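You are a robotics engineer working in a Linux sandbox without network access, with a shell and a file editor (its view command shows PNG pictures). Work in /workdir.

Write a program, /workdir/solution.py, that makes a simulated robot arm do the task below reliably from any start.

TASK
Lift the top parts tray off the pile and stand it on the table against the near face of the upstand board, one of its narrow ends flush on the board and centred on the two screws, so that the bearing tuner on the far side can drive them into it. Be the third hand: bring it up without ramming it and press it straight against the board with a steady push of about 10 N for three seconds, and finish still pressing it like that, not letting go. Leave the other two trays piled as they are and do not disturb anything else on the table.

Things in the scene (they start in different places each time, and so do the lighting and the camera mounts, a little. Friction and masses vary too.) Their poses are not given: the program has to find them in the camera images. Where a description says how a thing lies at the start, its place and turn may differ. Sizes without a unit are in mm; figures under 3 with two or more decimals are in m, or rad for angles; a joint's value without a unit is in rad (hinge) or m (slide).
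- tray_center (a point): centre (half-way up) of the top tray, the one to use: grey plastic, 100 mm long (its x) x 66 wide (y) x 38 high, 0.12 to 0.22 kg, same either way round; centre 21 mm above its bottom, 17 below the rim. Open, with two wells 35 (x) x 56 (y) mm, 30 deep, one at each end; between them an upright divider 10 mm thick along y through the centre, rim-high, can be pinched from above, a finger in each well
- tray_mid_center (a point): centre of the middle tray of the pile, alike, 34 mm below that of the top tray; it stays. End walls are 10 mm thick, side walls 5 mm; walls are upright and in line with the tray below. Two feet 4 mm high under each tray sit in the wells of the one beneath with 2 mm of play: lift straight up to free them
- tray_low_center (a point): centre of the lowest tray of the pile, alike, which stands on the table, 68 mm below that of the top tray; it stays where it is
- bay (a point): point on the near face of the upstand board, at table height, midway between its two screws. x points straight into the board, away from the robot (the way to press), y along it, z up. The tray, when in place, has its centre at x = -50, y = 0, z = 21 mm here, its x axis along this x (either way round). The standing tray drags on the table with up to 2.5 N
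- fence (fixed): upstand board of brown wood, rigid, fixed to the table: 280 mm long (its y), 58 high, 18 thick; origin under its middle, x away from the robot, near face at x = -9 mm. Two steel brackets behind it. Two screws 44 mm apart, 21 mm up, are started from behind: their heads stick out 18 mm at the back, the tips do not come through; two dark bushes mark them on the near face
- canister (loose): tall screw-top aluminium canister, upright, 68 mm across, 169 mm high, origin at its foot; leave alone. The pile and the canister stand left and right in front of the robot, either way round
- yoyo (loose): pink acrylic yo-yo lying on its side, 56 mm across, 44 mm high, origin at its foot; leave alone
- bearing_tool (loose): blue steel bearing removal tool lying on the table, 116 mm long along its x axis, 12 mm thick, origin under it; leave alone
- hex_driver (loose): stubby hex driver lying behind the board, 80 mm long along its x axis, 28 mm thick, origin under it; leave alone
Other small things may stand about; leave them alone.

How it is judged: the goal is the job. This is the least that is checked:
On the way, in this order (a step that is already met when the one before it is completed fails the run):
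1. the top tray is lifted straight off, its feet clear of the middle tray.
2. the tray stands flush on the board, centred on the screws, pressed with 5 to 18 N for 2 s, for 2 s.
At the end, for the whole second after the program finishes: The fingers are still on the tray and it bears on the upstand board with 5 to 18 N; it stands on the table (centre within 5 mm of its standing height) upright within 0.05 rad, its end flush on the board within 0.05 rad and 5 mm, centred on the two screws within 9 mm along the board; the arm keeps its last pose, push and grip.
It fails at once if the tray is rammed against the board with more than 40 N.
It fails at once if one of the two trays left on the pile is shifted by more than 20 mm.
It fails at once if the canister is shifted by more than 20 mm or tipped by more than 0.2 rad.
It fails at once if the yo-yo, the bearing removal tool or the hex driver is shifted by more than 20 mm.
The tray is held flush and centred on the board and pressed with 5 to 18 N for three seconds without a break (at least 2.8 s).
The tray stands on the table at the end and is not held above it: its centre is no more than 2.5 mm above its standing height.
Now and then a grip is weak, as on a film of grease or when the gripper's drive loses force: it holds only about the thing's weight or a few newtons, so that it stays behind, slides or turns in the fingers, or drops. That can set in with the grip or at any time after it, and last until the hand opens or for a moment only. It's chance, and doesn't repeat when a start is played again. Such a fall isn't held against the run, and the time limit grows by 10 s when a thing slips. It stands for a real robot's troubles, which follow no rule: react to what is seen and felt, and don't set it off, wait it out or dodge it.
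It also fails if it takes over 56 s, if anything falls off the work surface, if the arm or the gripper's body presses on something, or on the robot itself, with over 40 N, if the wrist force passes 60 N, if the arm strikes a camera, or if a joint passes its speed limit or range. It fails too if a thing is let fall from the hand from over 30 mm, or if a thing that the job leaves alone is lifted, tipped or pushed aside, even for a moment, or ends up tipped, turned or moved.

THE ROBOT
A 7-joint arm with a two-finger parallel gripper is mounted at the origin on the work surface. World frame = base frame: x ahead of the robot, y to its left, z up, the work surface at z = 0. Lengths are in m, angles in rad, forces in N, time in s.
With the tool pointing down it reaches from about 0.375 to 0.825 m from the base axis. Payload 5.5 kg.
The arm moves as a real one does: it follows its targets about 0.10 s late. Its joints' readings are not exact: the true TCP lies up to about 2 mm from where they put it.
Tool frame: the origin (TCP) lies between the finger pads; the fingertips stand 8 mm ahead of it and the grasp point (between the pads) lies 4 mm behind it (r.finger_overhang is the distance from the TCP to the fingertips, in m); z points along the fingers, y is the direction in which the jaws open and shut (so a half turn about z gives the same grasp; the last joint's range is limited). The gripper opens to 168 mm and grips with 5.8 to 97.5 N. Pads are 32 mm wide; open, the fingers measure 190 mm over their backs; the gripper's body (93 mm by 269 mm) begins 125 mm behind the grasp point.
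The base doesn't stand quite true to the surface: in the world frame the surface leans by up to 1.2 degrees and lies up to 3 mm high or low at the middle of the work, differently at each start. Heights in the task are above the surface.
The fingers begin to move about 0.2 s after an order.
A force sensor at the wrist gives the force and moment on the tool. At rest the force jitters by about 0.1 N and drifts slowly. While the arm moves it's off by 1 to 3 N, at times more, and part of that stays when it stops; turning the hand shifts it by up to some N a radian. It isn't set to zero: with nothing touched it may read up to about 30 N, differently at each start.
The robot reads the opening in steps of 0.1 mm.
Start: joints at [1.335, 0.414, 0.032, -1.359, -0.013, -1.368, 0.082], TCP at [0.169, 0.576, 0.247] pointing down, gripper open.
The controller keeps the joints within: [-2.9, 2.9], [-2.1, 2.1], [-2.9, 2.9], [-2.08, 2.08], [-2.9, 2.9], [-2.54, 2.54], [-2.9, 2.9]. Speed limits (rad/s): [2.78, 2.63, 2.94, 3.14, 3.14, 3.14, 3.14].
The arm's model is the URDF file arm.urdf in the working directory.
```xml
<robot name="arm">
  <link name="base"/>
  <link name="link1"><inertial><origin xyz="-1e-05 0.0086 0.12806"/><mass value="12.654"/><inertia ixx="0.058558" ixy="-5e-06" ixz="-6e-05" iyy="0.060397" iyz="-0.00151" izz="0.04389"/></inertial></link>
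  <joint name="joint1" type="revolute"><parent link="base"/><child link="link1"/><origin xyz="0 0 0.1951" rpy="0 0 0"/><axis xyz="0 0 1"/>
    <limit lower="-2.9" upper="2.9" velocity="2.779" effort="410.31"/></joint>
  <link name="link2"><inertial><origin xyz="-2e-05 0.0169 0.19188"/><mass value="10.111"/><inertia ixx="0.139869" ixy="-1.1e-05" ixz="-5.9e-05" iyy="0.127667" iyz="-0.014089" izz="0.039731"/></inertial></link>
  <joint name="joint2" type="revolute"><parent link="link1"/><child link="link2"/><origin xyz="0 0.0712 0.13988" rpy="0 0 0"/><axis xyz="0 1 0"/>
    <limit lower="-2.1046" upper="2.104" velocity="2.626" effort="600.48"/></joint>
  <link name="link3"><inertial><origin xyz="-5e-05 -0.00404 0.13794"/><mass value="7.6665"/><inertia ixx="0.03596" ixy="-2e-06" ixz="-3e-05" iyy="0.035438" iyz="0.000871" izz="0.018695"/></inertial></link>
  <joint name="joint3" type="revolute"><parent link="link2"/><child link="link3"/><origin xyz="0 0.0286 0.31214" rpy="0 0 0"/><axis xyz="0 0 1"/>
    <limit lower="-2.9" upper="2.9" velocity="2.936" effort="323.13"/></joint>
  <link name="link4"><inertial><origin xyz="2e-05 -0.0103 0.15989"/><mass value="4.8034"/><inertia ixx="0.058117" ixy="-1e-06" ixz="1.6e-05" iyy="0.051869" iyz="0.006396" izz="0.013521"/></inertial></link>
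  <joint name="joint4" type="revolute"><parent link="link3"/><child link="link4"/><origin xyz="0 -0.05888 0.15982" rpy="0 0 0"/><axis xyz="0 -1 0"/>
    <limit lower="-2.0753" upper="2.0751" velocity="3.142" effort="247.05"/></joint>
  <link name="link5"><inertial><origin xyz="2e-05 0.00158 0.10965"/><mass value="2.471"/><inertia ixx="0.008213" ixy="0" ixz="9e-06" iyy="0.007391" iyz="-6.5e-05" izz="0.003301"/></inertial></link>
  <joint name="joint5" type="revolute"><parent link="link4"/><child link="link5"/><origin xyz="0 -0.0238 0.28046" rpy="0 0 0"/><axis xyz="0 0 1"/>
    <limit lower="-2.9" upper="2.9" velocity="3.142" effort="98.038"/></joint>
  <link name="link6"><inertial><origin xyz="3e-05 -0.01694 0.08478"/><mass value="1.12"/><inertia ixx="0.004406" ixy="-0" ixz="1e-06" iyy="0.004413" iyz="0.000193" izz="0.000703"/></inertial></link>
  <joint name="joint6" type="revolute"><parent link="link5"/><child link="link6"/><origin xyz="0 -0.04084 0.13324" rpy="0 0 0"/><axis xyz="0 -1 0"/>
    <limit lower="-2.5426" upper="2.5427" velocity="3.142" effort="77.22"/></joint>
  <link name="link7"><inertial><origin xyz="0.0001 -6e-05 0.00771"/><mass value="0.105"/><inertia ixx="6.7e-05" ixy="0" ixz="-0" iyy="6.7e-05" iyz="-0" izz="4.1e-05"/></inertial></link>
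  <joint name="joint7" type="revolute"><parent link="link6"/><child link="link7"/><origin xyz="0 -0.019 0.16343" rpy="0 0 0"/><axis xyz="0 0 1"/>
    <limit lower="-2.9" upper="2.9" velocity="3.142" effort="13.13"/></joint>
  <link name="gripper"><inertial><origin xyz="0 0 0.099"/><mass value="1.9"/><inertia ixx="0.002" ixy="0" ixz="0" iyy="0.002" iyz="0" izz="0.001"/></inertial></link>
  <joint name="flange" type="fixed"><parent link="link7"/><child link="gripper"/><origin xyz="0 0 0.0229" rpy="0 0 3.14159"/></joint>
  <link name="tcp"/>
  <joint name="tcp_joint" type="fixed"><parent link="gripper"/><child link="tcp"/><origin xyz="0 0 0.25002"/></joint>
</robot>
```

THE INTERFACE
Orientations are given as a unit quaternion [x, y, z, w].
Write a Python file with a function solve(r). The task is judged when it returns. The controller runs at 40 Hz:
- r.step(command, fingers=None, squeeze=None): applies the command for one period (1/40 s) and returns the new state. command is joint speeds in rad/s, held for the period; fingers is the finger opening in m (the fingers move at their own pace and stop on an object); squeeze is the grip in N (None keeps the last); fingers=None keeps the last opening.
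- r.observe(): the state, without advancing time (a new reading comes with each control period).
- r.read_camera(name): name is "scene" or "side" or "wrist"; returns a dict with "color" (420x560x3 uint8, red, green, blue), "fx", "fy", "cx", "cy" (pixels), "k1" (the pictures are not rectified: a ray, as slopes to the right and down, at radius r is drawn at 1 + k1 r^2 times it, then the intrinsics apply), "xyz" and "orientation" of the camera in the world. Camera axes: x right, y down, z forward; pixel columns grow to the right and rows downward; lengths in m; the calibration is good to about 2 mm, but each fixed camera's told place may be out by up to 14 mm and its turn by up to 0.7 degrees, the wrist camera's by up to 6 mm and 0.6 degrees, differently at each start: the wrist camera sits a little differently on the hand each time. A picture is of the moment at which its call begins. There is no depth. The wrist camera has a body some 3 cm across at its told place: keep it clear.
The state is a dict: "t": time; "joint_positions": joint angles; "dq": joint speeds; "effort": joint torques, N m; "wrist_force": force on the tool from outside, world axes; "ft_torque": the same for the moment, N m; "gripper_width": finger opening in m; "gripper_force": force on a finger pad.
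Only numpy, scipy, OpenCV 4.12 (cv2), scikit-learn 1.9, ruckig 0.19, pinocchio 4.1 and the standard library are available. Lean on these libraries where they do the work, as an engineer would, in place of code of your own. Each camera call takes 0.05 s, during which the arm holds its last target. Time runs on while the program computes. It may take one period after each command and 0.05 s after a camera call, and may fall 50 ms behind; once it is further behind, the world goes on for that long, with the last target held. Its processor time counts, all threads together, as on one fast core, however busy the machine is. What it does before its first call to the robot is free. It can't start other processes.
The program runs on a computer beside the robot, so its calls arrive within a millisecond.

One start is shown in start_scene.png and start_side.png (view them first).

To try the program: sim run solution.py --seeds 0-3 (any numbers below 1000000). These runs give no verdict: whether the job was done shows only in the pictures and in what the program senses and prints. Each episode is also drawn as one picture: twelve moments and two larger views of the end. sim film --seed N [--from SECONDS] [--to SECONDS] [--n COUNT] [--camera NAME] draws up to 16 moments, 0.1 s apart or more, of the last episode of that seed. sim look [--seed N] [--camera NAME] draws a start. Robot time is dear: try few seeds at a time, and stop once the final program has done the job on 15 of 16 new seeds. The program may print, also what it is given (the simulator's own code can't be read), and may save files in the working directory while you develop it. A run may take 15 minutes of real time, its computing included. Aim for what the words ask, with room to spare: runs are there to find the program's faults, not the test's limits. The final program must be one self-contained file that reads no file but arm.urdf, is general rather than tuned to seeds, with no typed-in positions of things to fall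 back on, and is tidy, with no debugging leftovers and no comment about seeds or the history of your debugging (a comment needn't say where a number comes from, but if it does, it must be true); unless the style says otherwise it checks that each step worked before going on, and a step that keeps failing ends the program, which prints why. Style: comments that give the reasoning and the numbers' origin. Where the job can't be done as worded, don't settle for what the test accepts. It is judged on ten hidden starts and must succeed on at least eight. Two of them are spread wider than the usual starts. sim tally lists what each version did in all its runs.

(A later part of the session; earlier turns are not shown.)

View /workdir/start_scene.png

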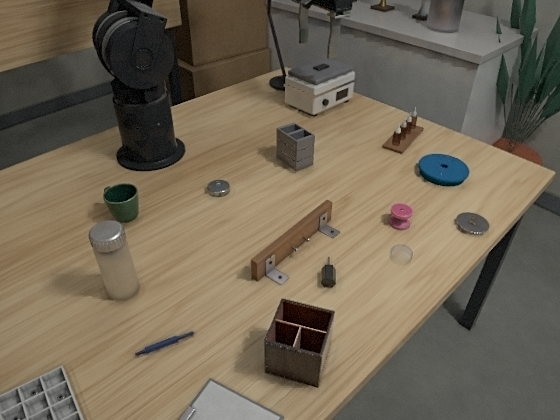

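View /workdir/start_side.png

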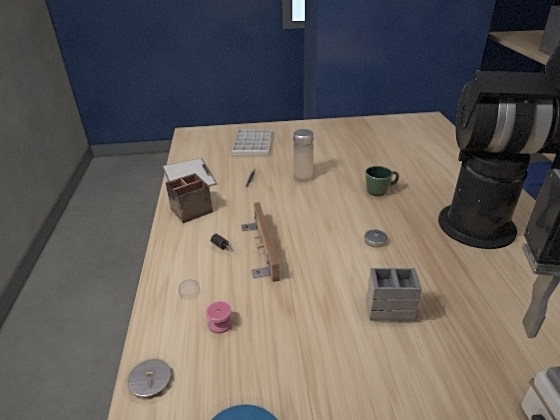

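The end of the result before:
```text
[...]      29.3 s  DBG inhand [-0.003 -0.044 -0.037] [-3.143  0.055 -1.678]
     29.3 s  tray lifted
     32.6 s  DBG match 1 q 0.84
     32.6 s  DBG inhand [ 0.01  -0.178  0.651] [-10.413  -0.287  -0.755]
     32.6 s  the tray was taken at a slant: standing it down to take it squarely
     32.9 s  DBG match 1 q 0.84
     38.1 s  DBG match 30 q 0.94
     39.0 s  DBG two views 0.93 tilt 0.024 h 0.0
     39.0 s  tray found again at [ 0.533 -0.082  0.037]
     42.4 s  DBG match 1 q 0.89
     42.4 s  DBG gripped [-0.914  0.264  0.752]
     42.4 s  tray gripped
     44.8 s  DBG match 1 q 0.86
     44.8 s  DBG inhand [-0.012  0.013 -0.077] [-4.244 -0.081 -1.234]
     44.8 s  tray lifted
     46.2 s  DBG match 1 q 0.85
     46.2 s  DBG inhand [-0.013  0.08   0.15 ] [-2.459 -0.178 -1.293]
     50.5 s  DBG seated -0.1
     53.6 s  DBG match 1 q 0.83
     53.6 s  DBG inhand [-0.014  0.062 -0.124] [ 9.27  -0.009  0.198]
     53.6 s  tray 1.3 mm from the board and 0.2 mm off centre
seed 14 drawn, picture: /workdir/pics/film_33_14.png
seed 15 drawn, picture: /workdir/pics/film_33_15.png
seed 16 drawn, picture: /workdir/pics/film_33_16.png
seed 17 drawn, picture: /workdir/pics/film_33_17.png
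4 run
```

```bash
cd /workdir; python3 -c "
import cv2,numpy as np
cv2.imwrite('m.png',np.vstack([cv2.imread(f'pics/film_33_{i}.png')[675:] for i in (14,15,16,17)]))"; sim film --seed 16 --from 28 --to 31.6 --n 8 --camera wrist
```

View /workdir/m.png

View /workdir/pics/film_33_16.png

```text
picture: /workdir/pics/part_1_16.png
```

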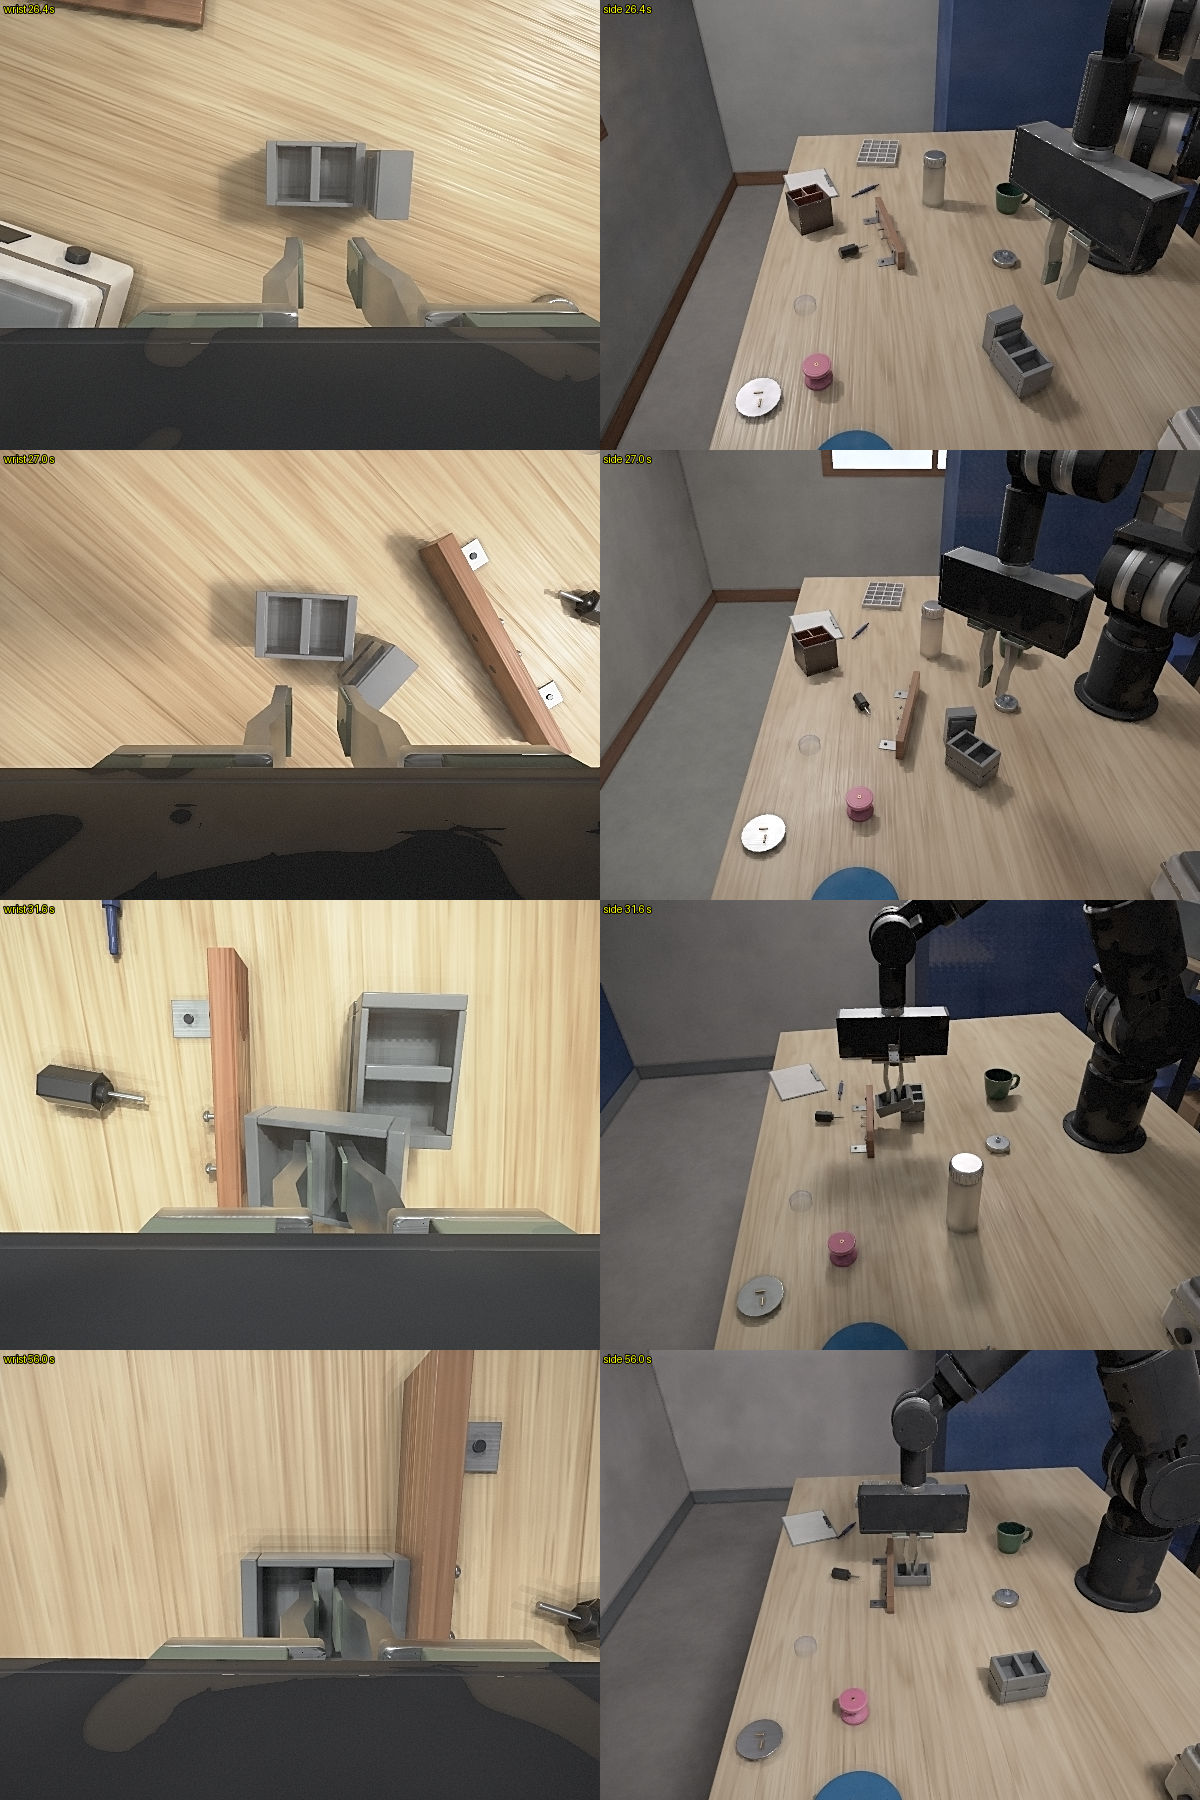

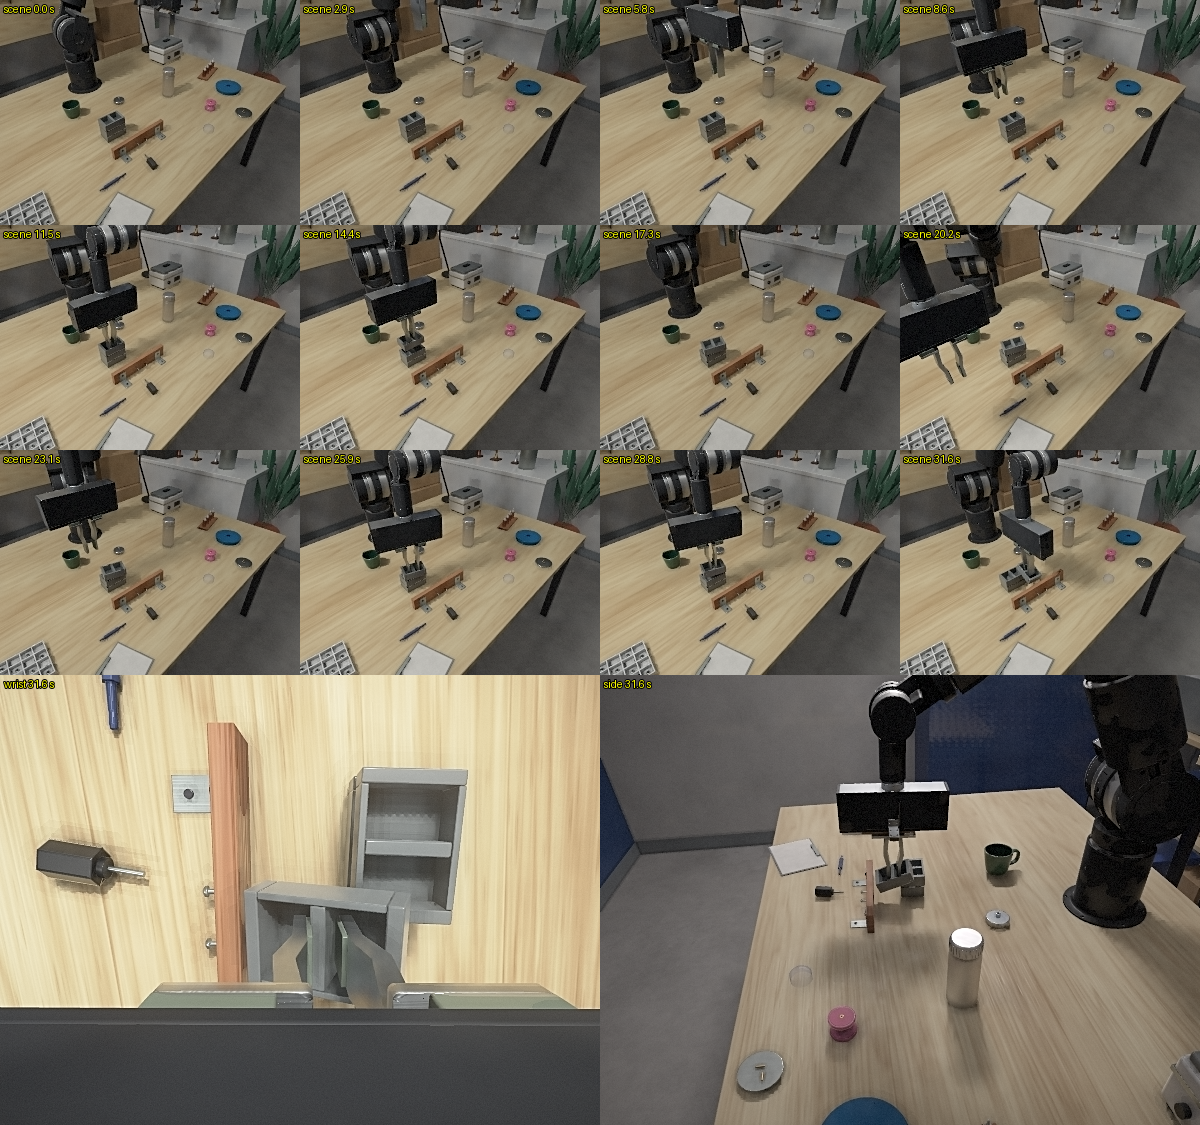

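```bash
cd /workdir; cat > dev/surv.py <<'E'

def solve(r):
    j=Job(r); j.arm.opening=OPENING; p=j.survey_table(); rel=j.bay.inverse()*p
    print('bay yaw',heading(j.bay),'pile rel',rel.translation*1000,heading(rel)); print(corners(rel)[::2,:2]*1000)
E
cat solution.py dev/surv.py dev/rec.py > dev/run.py; sim run dev/run.py --seeds 16; python3 - <<'E'
import pickle,glob,os,cv2,numpy as np
f=sorted(glob.glob('/workdir/data/run_*'),key=os.path.getmtime)[-1]
L,S=pickle.load(open(f,'rb')); w=[s['color'][:320,:,::-1] for s in S if s['name']=='wrist']
L,S=pickle.load(open('/workdir/data/run_718266.pkl','rb')); w2=[s['color'][:320,:,::-1] for s in S if s['name']=='wrist']
L,S=pickle.load(open('/workdir/data/run_264300.pkl','rb')); w3=[s['color'][:320,:,::-1] for s in S if s['name']=='wrist']
cv2.imwrite('/workdir/m.png',np.vstack([np.hstack(x[:3]) for x in (w,w2,w3)]))
E
```

View /workdir/m.png

```text
seed 16: ran (10.12 s, 0.27 s of it while the program computed)
  peaks (forces smoothed over 0.04 s; joint_speed as a share of its limit): {'wrist_N': 3.72, 'joint_speed': 0.73}
  printed:
      8.6 s  pile at [ 0.51  -0.164  0.11 ], bay at [ 0.626 -0.116  0.004], views agree to 0.20 px
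      8.6 s  DBG [ -1.066  -2.229  -0.589   4.049  -1.015  -0.726   1.905 -14.12    0.689] screws -0.0005000000000000004 [('board', 140, 140), ('board', 140, 140), ('pile', 132, 138), ('pile', 138, 138)]
    bay yaw -0.08480345699023005 pile rel [-112.287  -58.456  106.   ] 1.5405951515234328
    [[ -80.812 -109.429]
     [-146.782 -107.436]
     [ -77.792   -9.475]
     [-143.762   -7.482]]
    tag 382518
seed 16 drawn, picture: /workdir/pics/film_34_16.png
1 run
```

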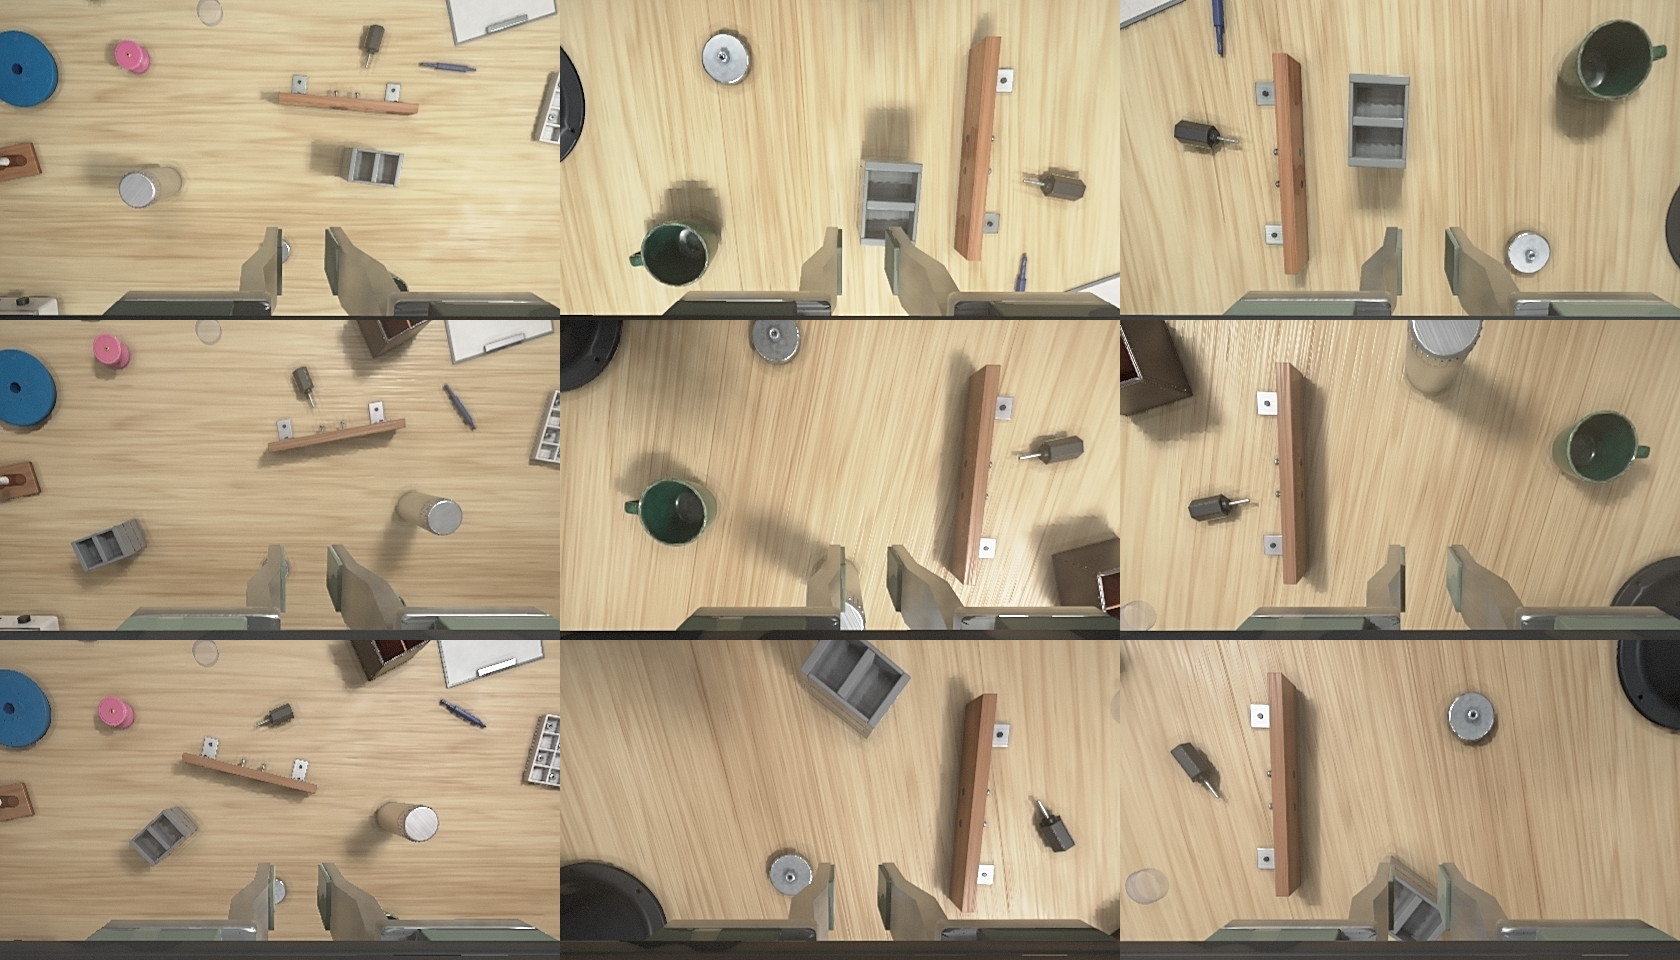

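```bash
cd /workdir; mkdir -p looks; time (for s in $(seq 100 259); do p=$(sim look --seed $s --camera side | awk '{print $2}'); mv $p looks/$s.png; done); cat > dev/lay.py <<'E'
exec(open('solution.py').read())
import pickle,glob
np.set_printoptions(precision=0,suppress=True)
cs=[[s for s in pickle.load(open(f,'rb'))[1] if s['name']=='side'][0] for f in glob.glob('data/run_*')]
c=dict(cs[0]); c['xyz']=np.mean([s['xyz'] for s in cs],0); c['orientation']=Rotation.from_quat([s['orientation'] for s in cs]).mean().as_quat()
res=[]
for f in sorted(glob.glob('looks/*.png')):
    c['color']=cv2.imread(f)[...,::-1].copy(); v=View(c); g,b=v.colour_masks(); v.on_wrist=True
    B=find_boxes([v],[b],0.04,BOARD_HALF,BOARD_YAWS,1)[0]; bay=place(B[0],B[1],0,B[2])*place(-.009)
    ok=lambda p:0.27<p[0]<0.6 and .1<abs(p[1])<.5
    P=[p for p in find_boxes([v],[g],0.09,(.055,.04),TRAY_YAWS,8) if ok(p)]
    if not P: continue
    P=P[0]
    C=[p for p in find_boxes([v],[g],0.169,(.03,.03),[0,.78],12) if ok(p) and p[1]*P[1]<0]
    if not C: continue
    C=C[0]; rp=bay.actInv(np.array([P[0],P[1],0]))[:2]*1000; rc=bay.actInv(np.array([C[0],C[1],0]))[:2]*1000
    dp=np.hypot(max(-100-rp[0],0),max(abs(rp[1])-33,0))-45; dc=np.hypot(max(-200-rc[0],0),max(abs(rc[1])-47,0))-34
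    res.append((f,dp,dc,rp,rc,B))
print(len(res))
ims=[]
for k in (1,2):
    for r in sorted(res,key=lambda r:r[k])[:12]:
        print(k,r[0],round(r[k]),r[k+2]); a=cv2.imread(r[0])[100:400,130:480].copy(); cv2.putText(a,r[0][6:9],(5,20),0,.7,(0,255,255),2); ims.append(a)
cv2.imwrite('m.png',np.vstack([np.hstack(ims[i:i+6]) for i in range(0,24,6)]))
E
python3 dev/lay.py
```

View /workdir/m.png

```text
159
1 looks/189.png -45 [-96. -26.]
1 looks/242.png -36 [-109.   26.]
1 looks/112.png -30 [-115.   -4.]
1 looks/117.png 35 [-134.  105.]
1 looks/150.png 39 [-104.  117.]
1 looks/247.png 56 [-112.  134.]
1 looks/100.png 65 [-128.  140.]
1 looks/205.png 69 [-214.   35.]
1 looks/168.png 76 [-148. -145.]
1 looks/202.png 81 [ -77. -159.]
1 looks/109.png 84 [-121.  160.]
1 looks/149.png 87 [-203.  115.]
2 looks/196.png -28 [-197.  -53.]
2 looks/142.png 9 [-169.  -90.]
2 looks/231.png 17 [-168.   98.]
2 looks/249.png 39 [-273.   27.]
2 looks/102.png 52 [-107. -133.]
2 looks/167.png 53 [-279.   82.]
2 looks/236.png 62 [-296.  -48.]
2 looks/244.png 68 [ -11. -149.]
2 looks/239.png 74 [-307.   59.]
2 looks/118.png 75 [-265. -134.]
2 looks/228.png 78 [-312.   21.]
2 looks/256.png 84 [-166.  165.]

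real	4m23.642s
user	0m4.855s
sys	0m1.472s
```

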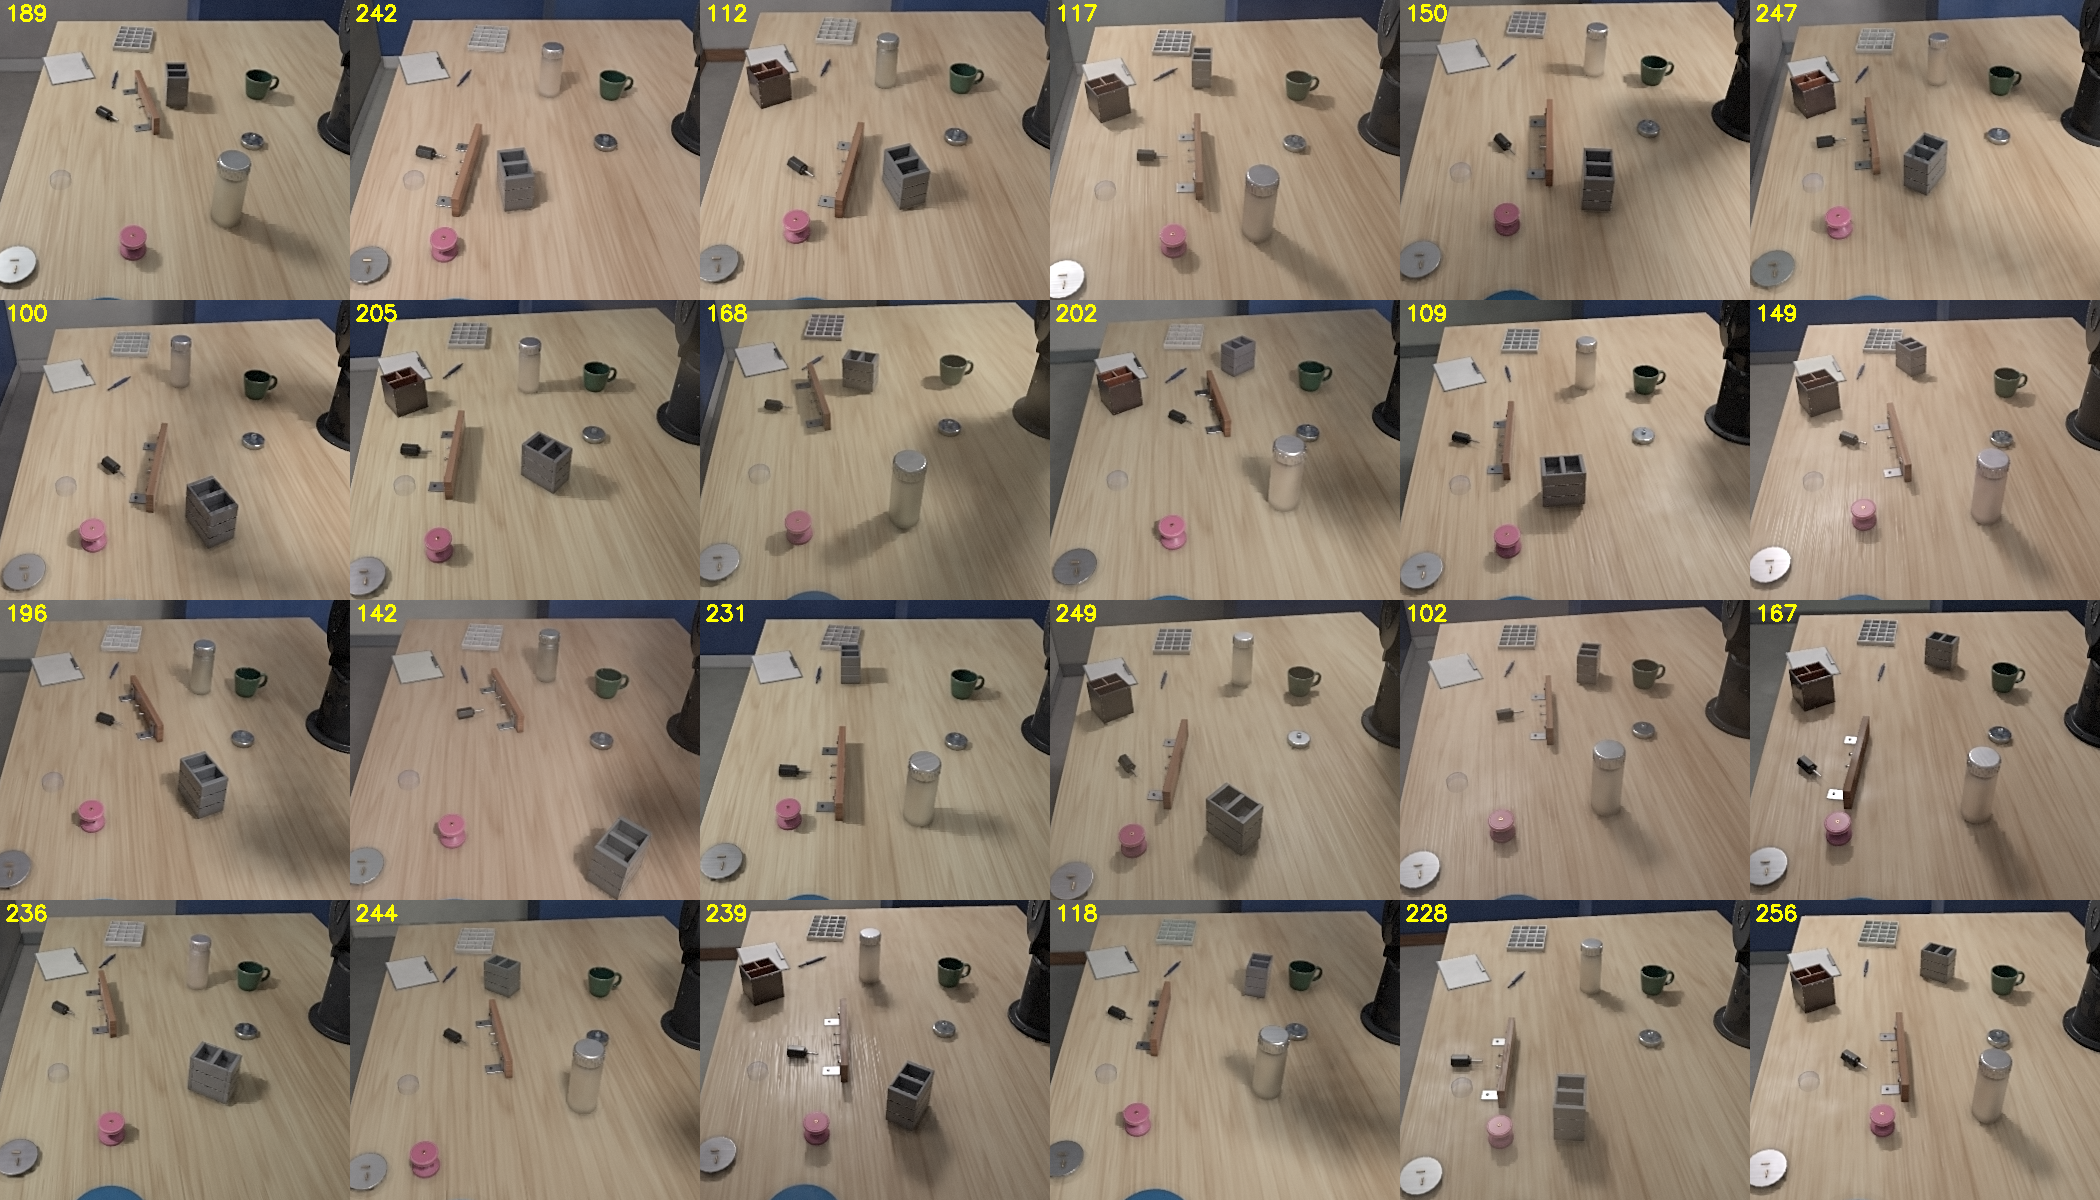

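```bash
cd /workdir; cat > dev/t3.py <<'E'
exec(open('solution.py').read())
import pickle,glob,os
np.set_printoptions(precision=2,suppress=True,linewidth=200)
ims=[]
for f in sorted(glob.glob('data/run_*'),key=os.path.getmtime):
    L,S=pickle.load(open(f,'rb')); S=S[1:]
    vs=[View(s,s['w'] if s['name']=='wrist' else None) for s in S[:5]]
    g,b=zip(*[v.colour_masks() for v in vs[:3]])
    B=find_boxes(vs[:3],b,.0435,BOARD_HALF,BOARD_YAWS,1)[0]; P=find_boxes(vs[:3],g,PILE_HEIGHT,TRAY_HALF,TRAY_YAWS,1)[0]
    C=find_boxes(vs[:3],g,CANISTER_HEIGHT,(.03,.03),[0,np.pi/4],3)
    out=[]
    for v in vs[3:5]:
        F=EdgeFinder(v); pose=place(B[0],B[1],0,B[2]); E=board_edges(pose.actInv(v.told.translation))
        p,sl=F.search(v.told,[pose*place(yaw=a) for a in np.radians(np.arange(-5,6))],E,30)
        p,q=refine([(F,v.told)],p*place(*sl),E,(.01,.01,.01,.02,.02,.1)); out.append(q)
        if q<.75:
            uv=v.project(v.told,p.translation[None])[0]
            z=lambda a:cv2.resize(cv2.getRectSubPix(a,(80,260),(float(uv[0]),150.)),None,fx=3,fy=3)
            ims+=[z(v.rgb.astype(np.uint8)[...,::-1].copy()),z(cv2.cvtColor(np.clip(F.channels[...,2]*100+170,0,255).astype(np.uint8),cv2.COLOR_GRAY2BGR))]
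    print(f,np.array(out),np.array(P)[:2],np.array(C)[:,:2].ravel())
if ims: cv2.imwrite('m.png',np.hstack(ims))
E
python3 dev/t3.py
```

View /workdir/m.png

```text
data/run_360300.pkl [0.82 0.93] [ 0.53 -0.26] [ 0.44  0.26  0.54 -0.21  0.82 -0.19]
data/run_247111.pkl [1.   0.99] [ 0.45 -0.19] [ 0.49  0.34  0.46 -0.18  0.81 -0.05]
data/run_918553.pkl [0.99 0.96] [ 0.44 -0.36] [ 0.44  0.35  0.81 -0.08  0.45 -0.34]
data/run_008227.pkl [0.85 0.93] [ 0.47 -0.17] [ 0.46  0.25  0.48 -0.16  0.74 -0.28]
data/run_295775.pkl [0.99 0.99] [ 0.4  -0.24] [ 0.47  0.26  0.41 -0.22  0.58 -0.35]
data/run_749084.pkl [0.96 0.99] [ 0.52 -0.3 ] [ 0.44  0.32  0.53 -0.26  0.68 -0.54]
data/run_487410.pkl [0.95 0.95] [0.38 0.21] [ 0.45 -0.29  0.81 -0.14  0.39  0.19]
data/run_665996.pkl [0.98 0.96] [0.35 0.42] [ 0.46 -0.33  0.68 -0.55  0.37  0.38]
data/run_718266.pkl [0.54 0.58] [0.38 0.38] [ 0.45 -0.27  0.42  0.31  0.39  0.35]
data/run_264300.pkl [1.   0.71] [0.44 0.26] [ 0.48 -0.23  0.47  0.22  0.74 -0.28]
data/run_382518.pkl [1.   0.99] [ 0.51 -0.16] [ 0.47  0.27  0.51 -0.13  0.74 -0.29]
```

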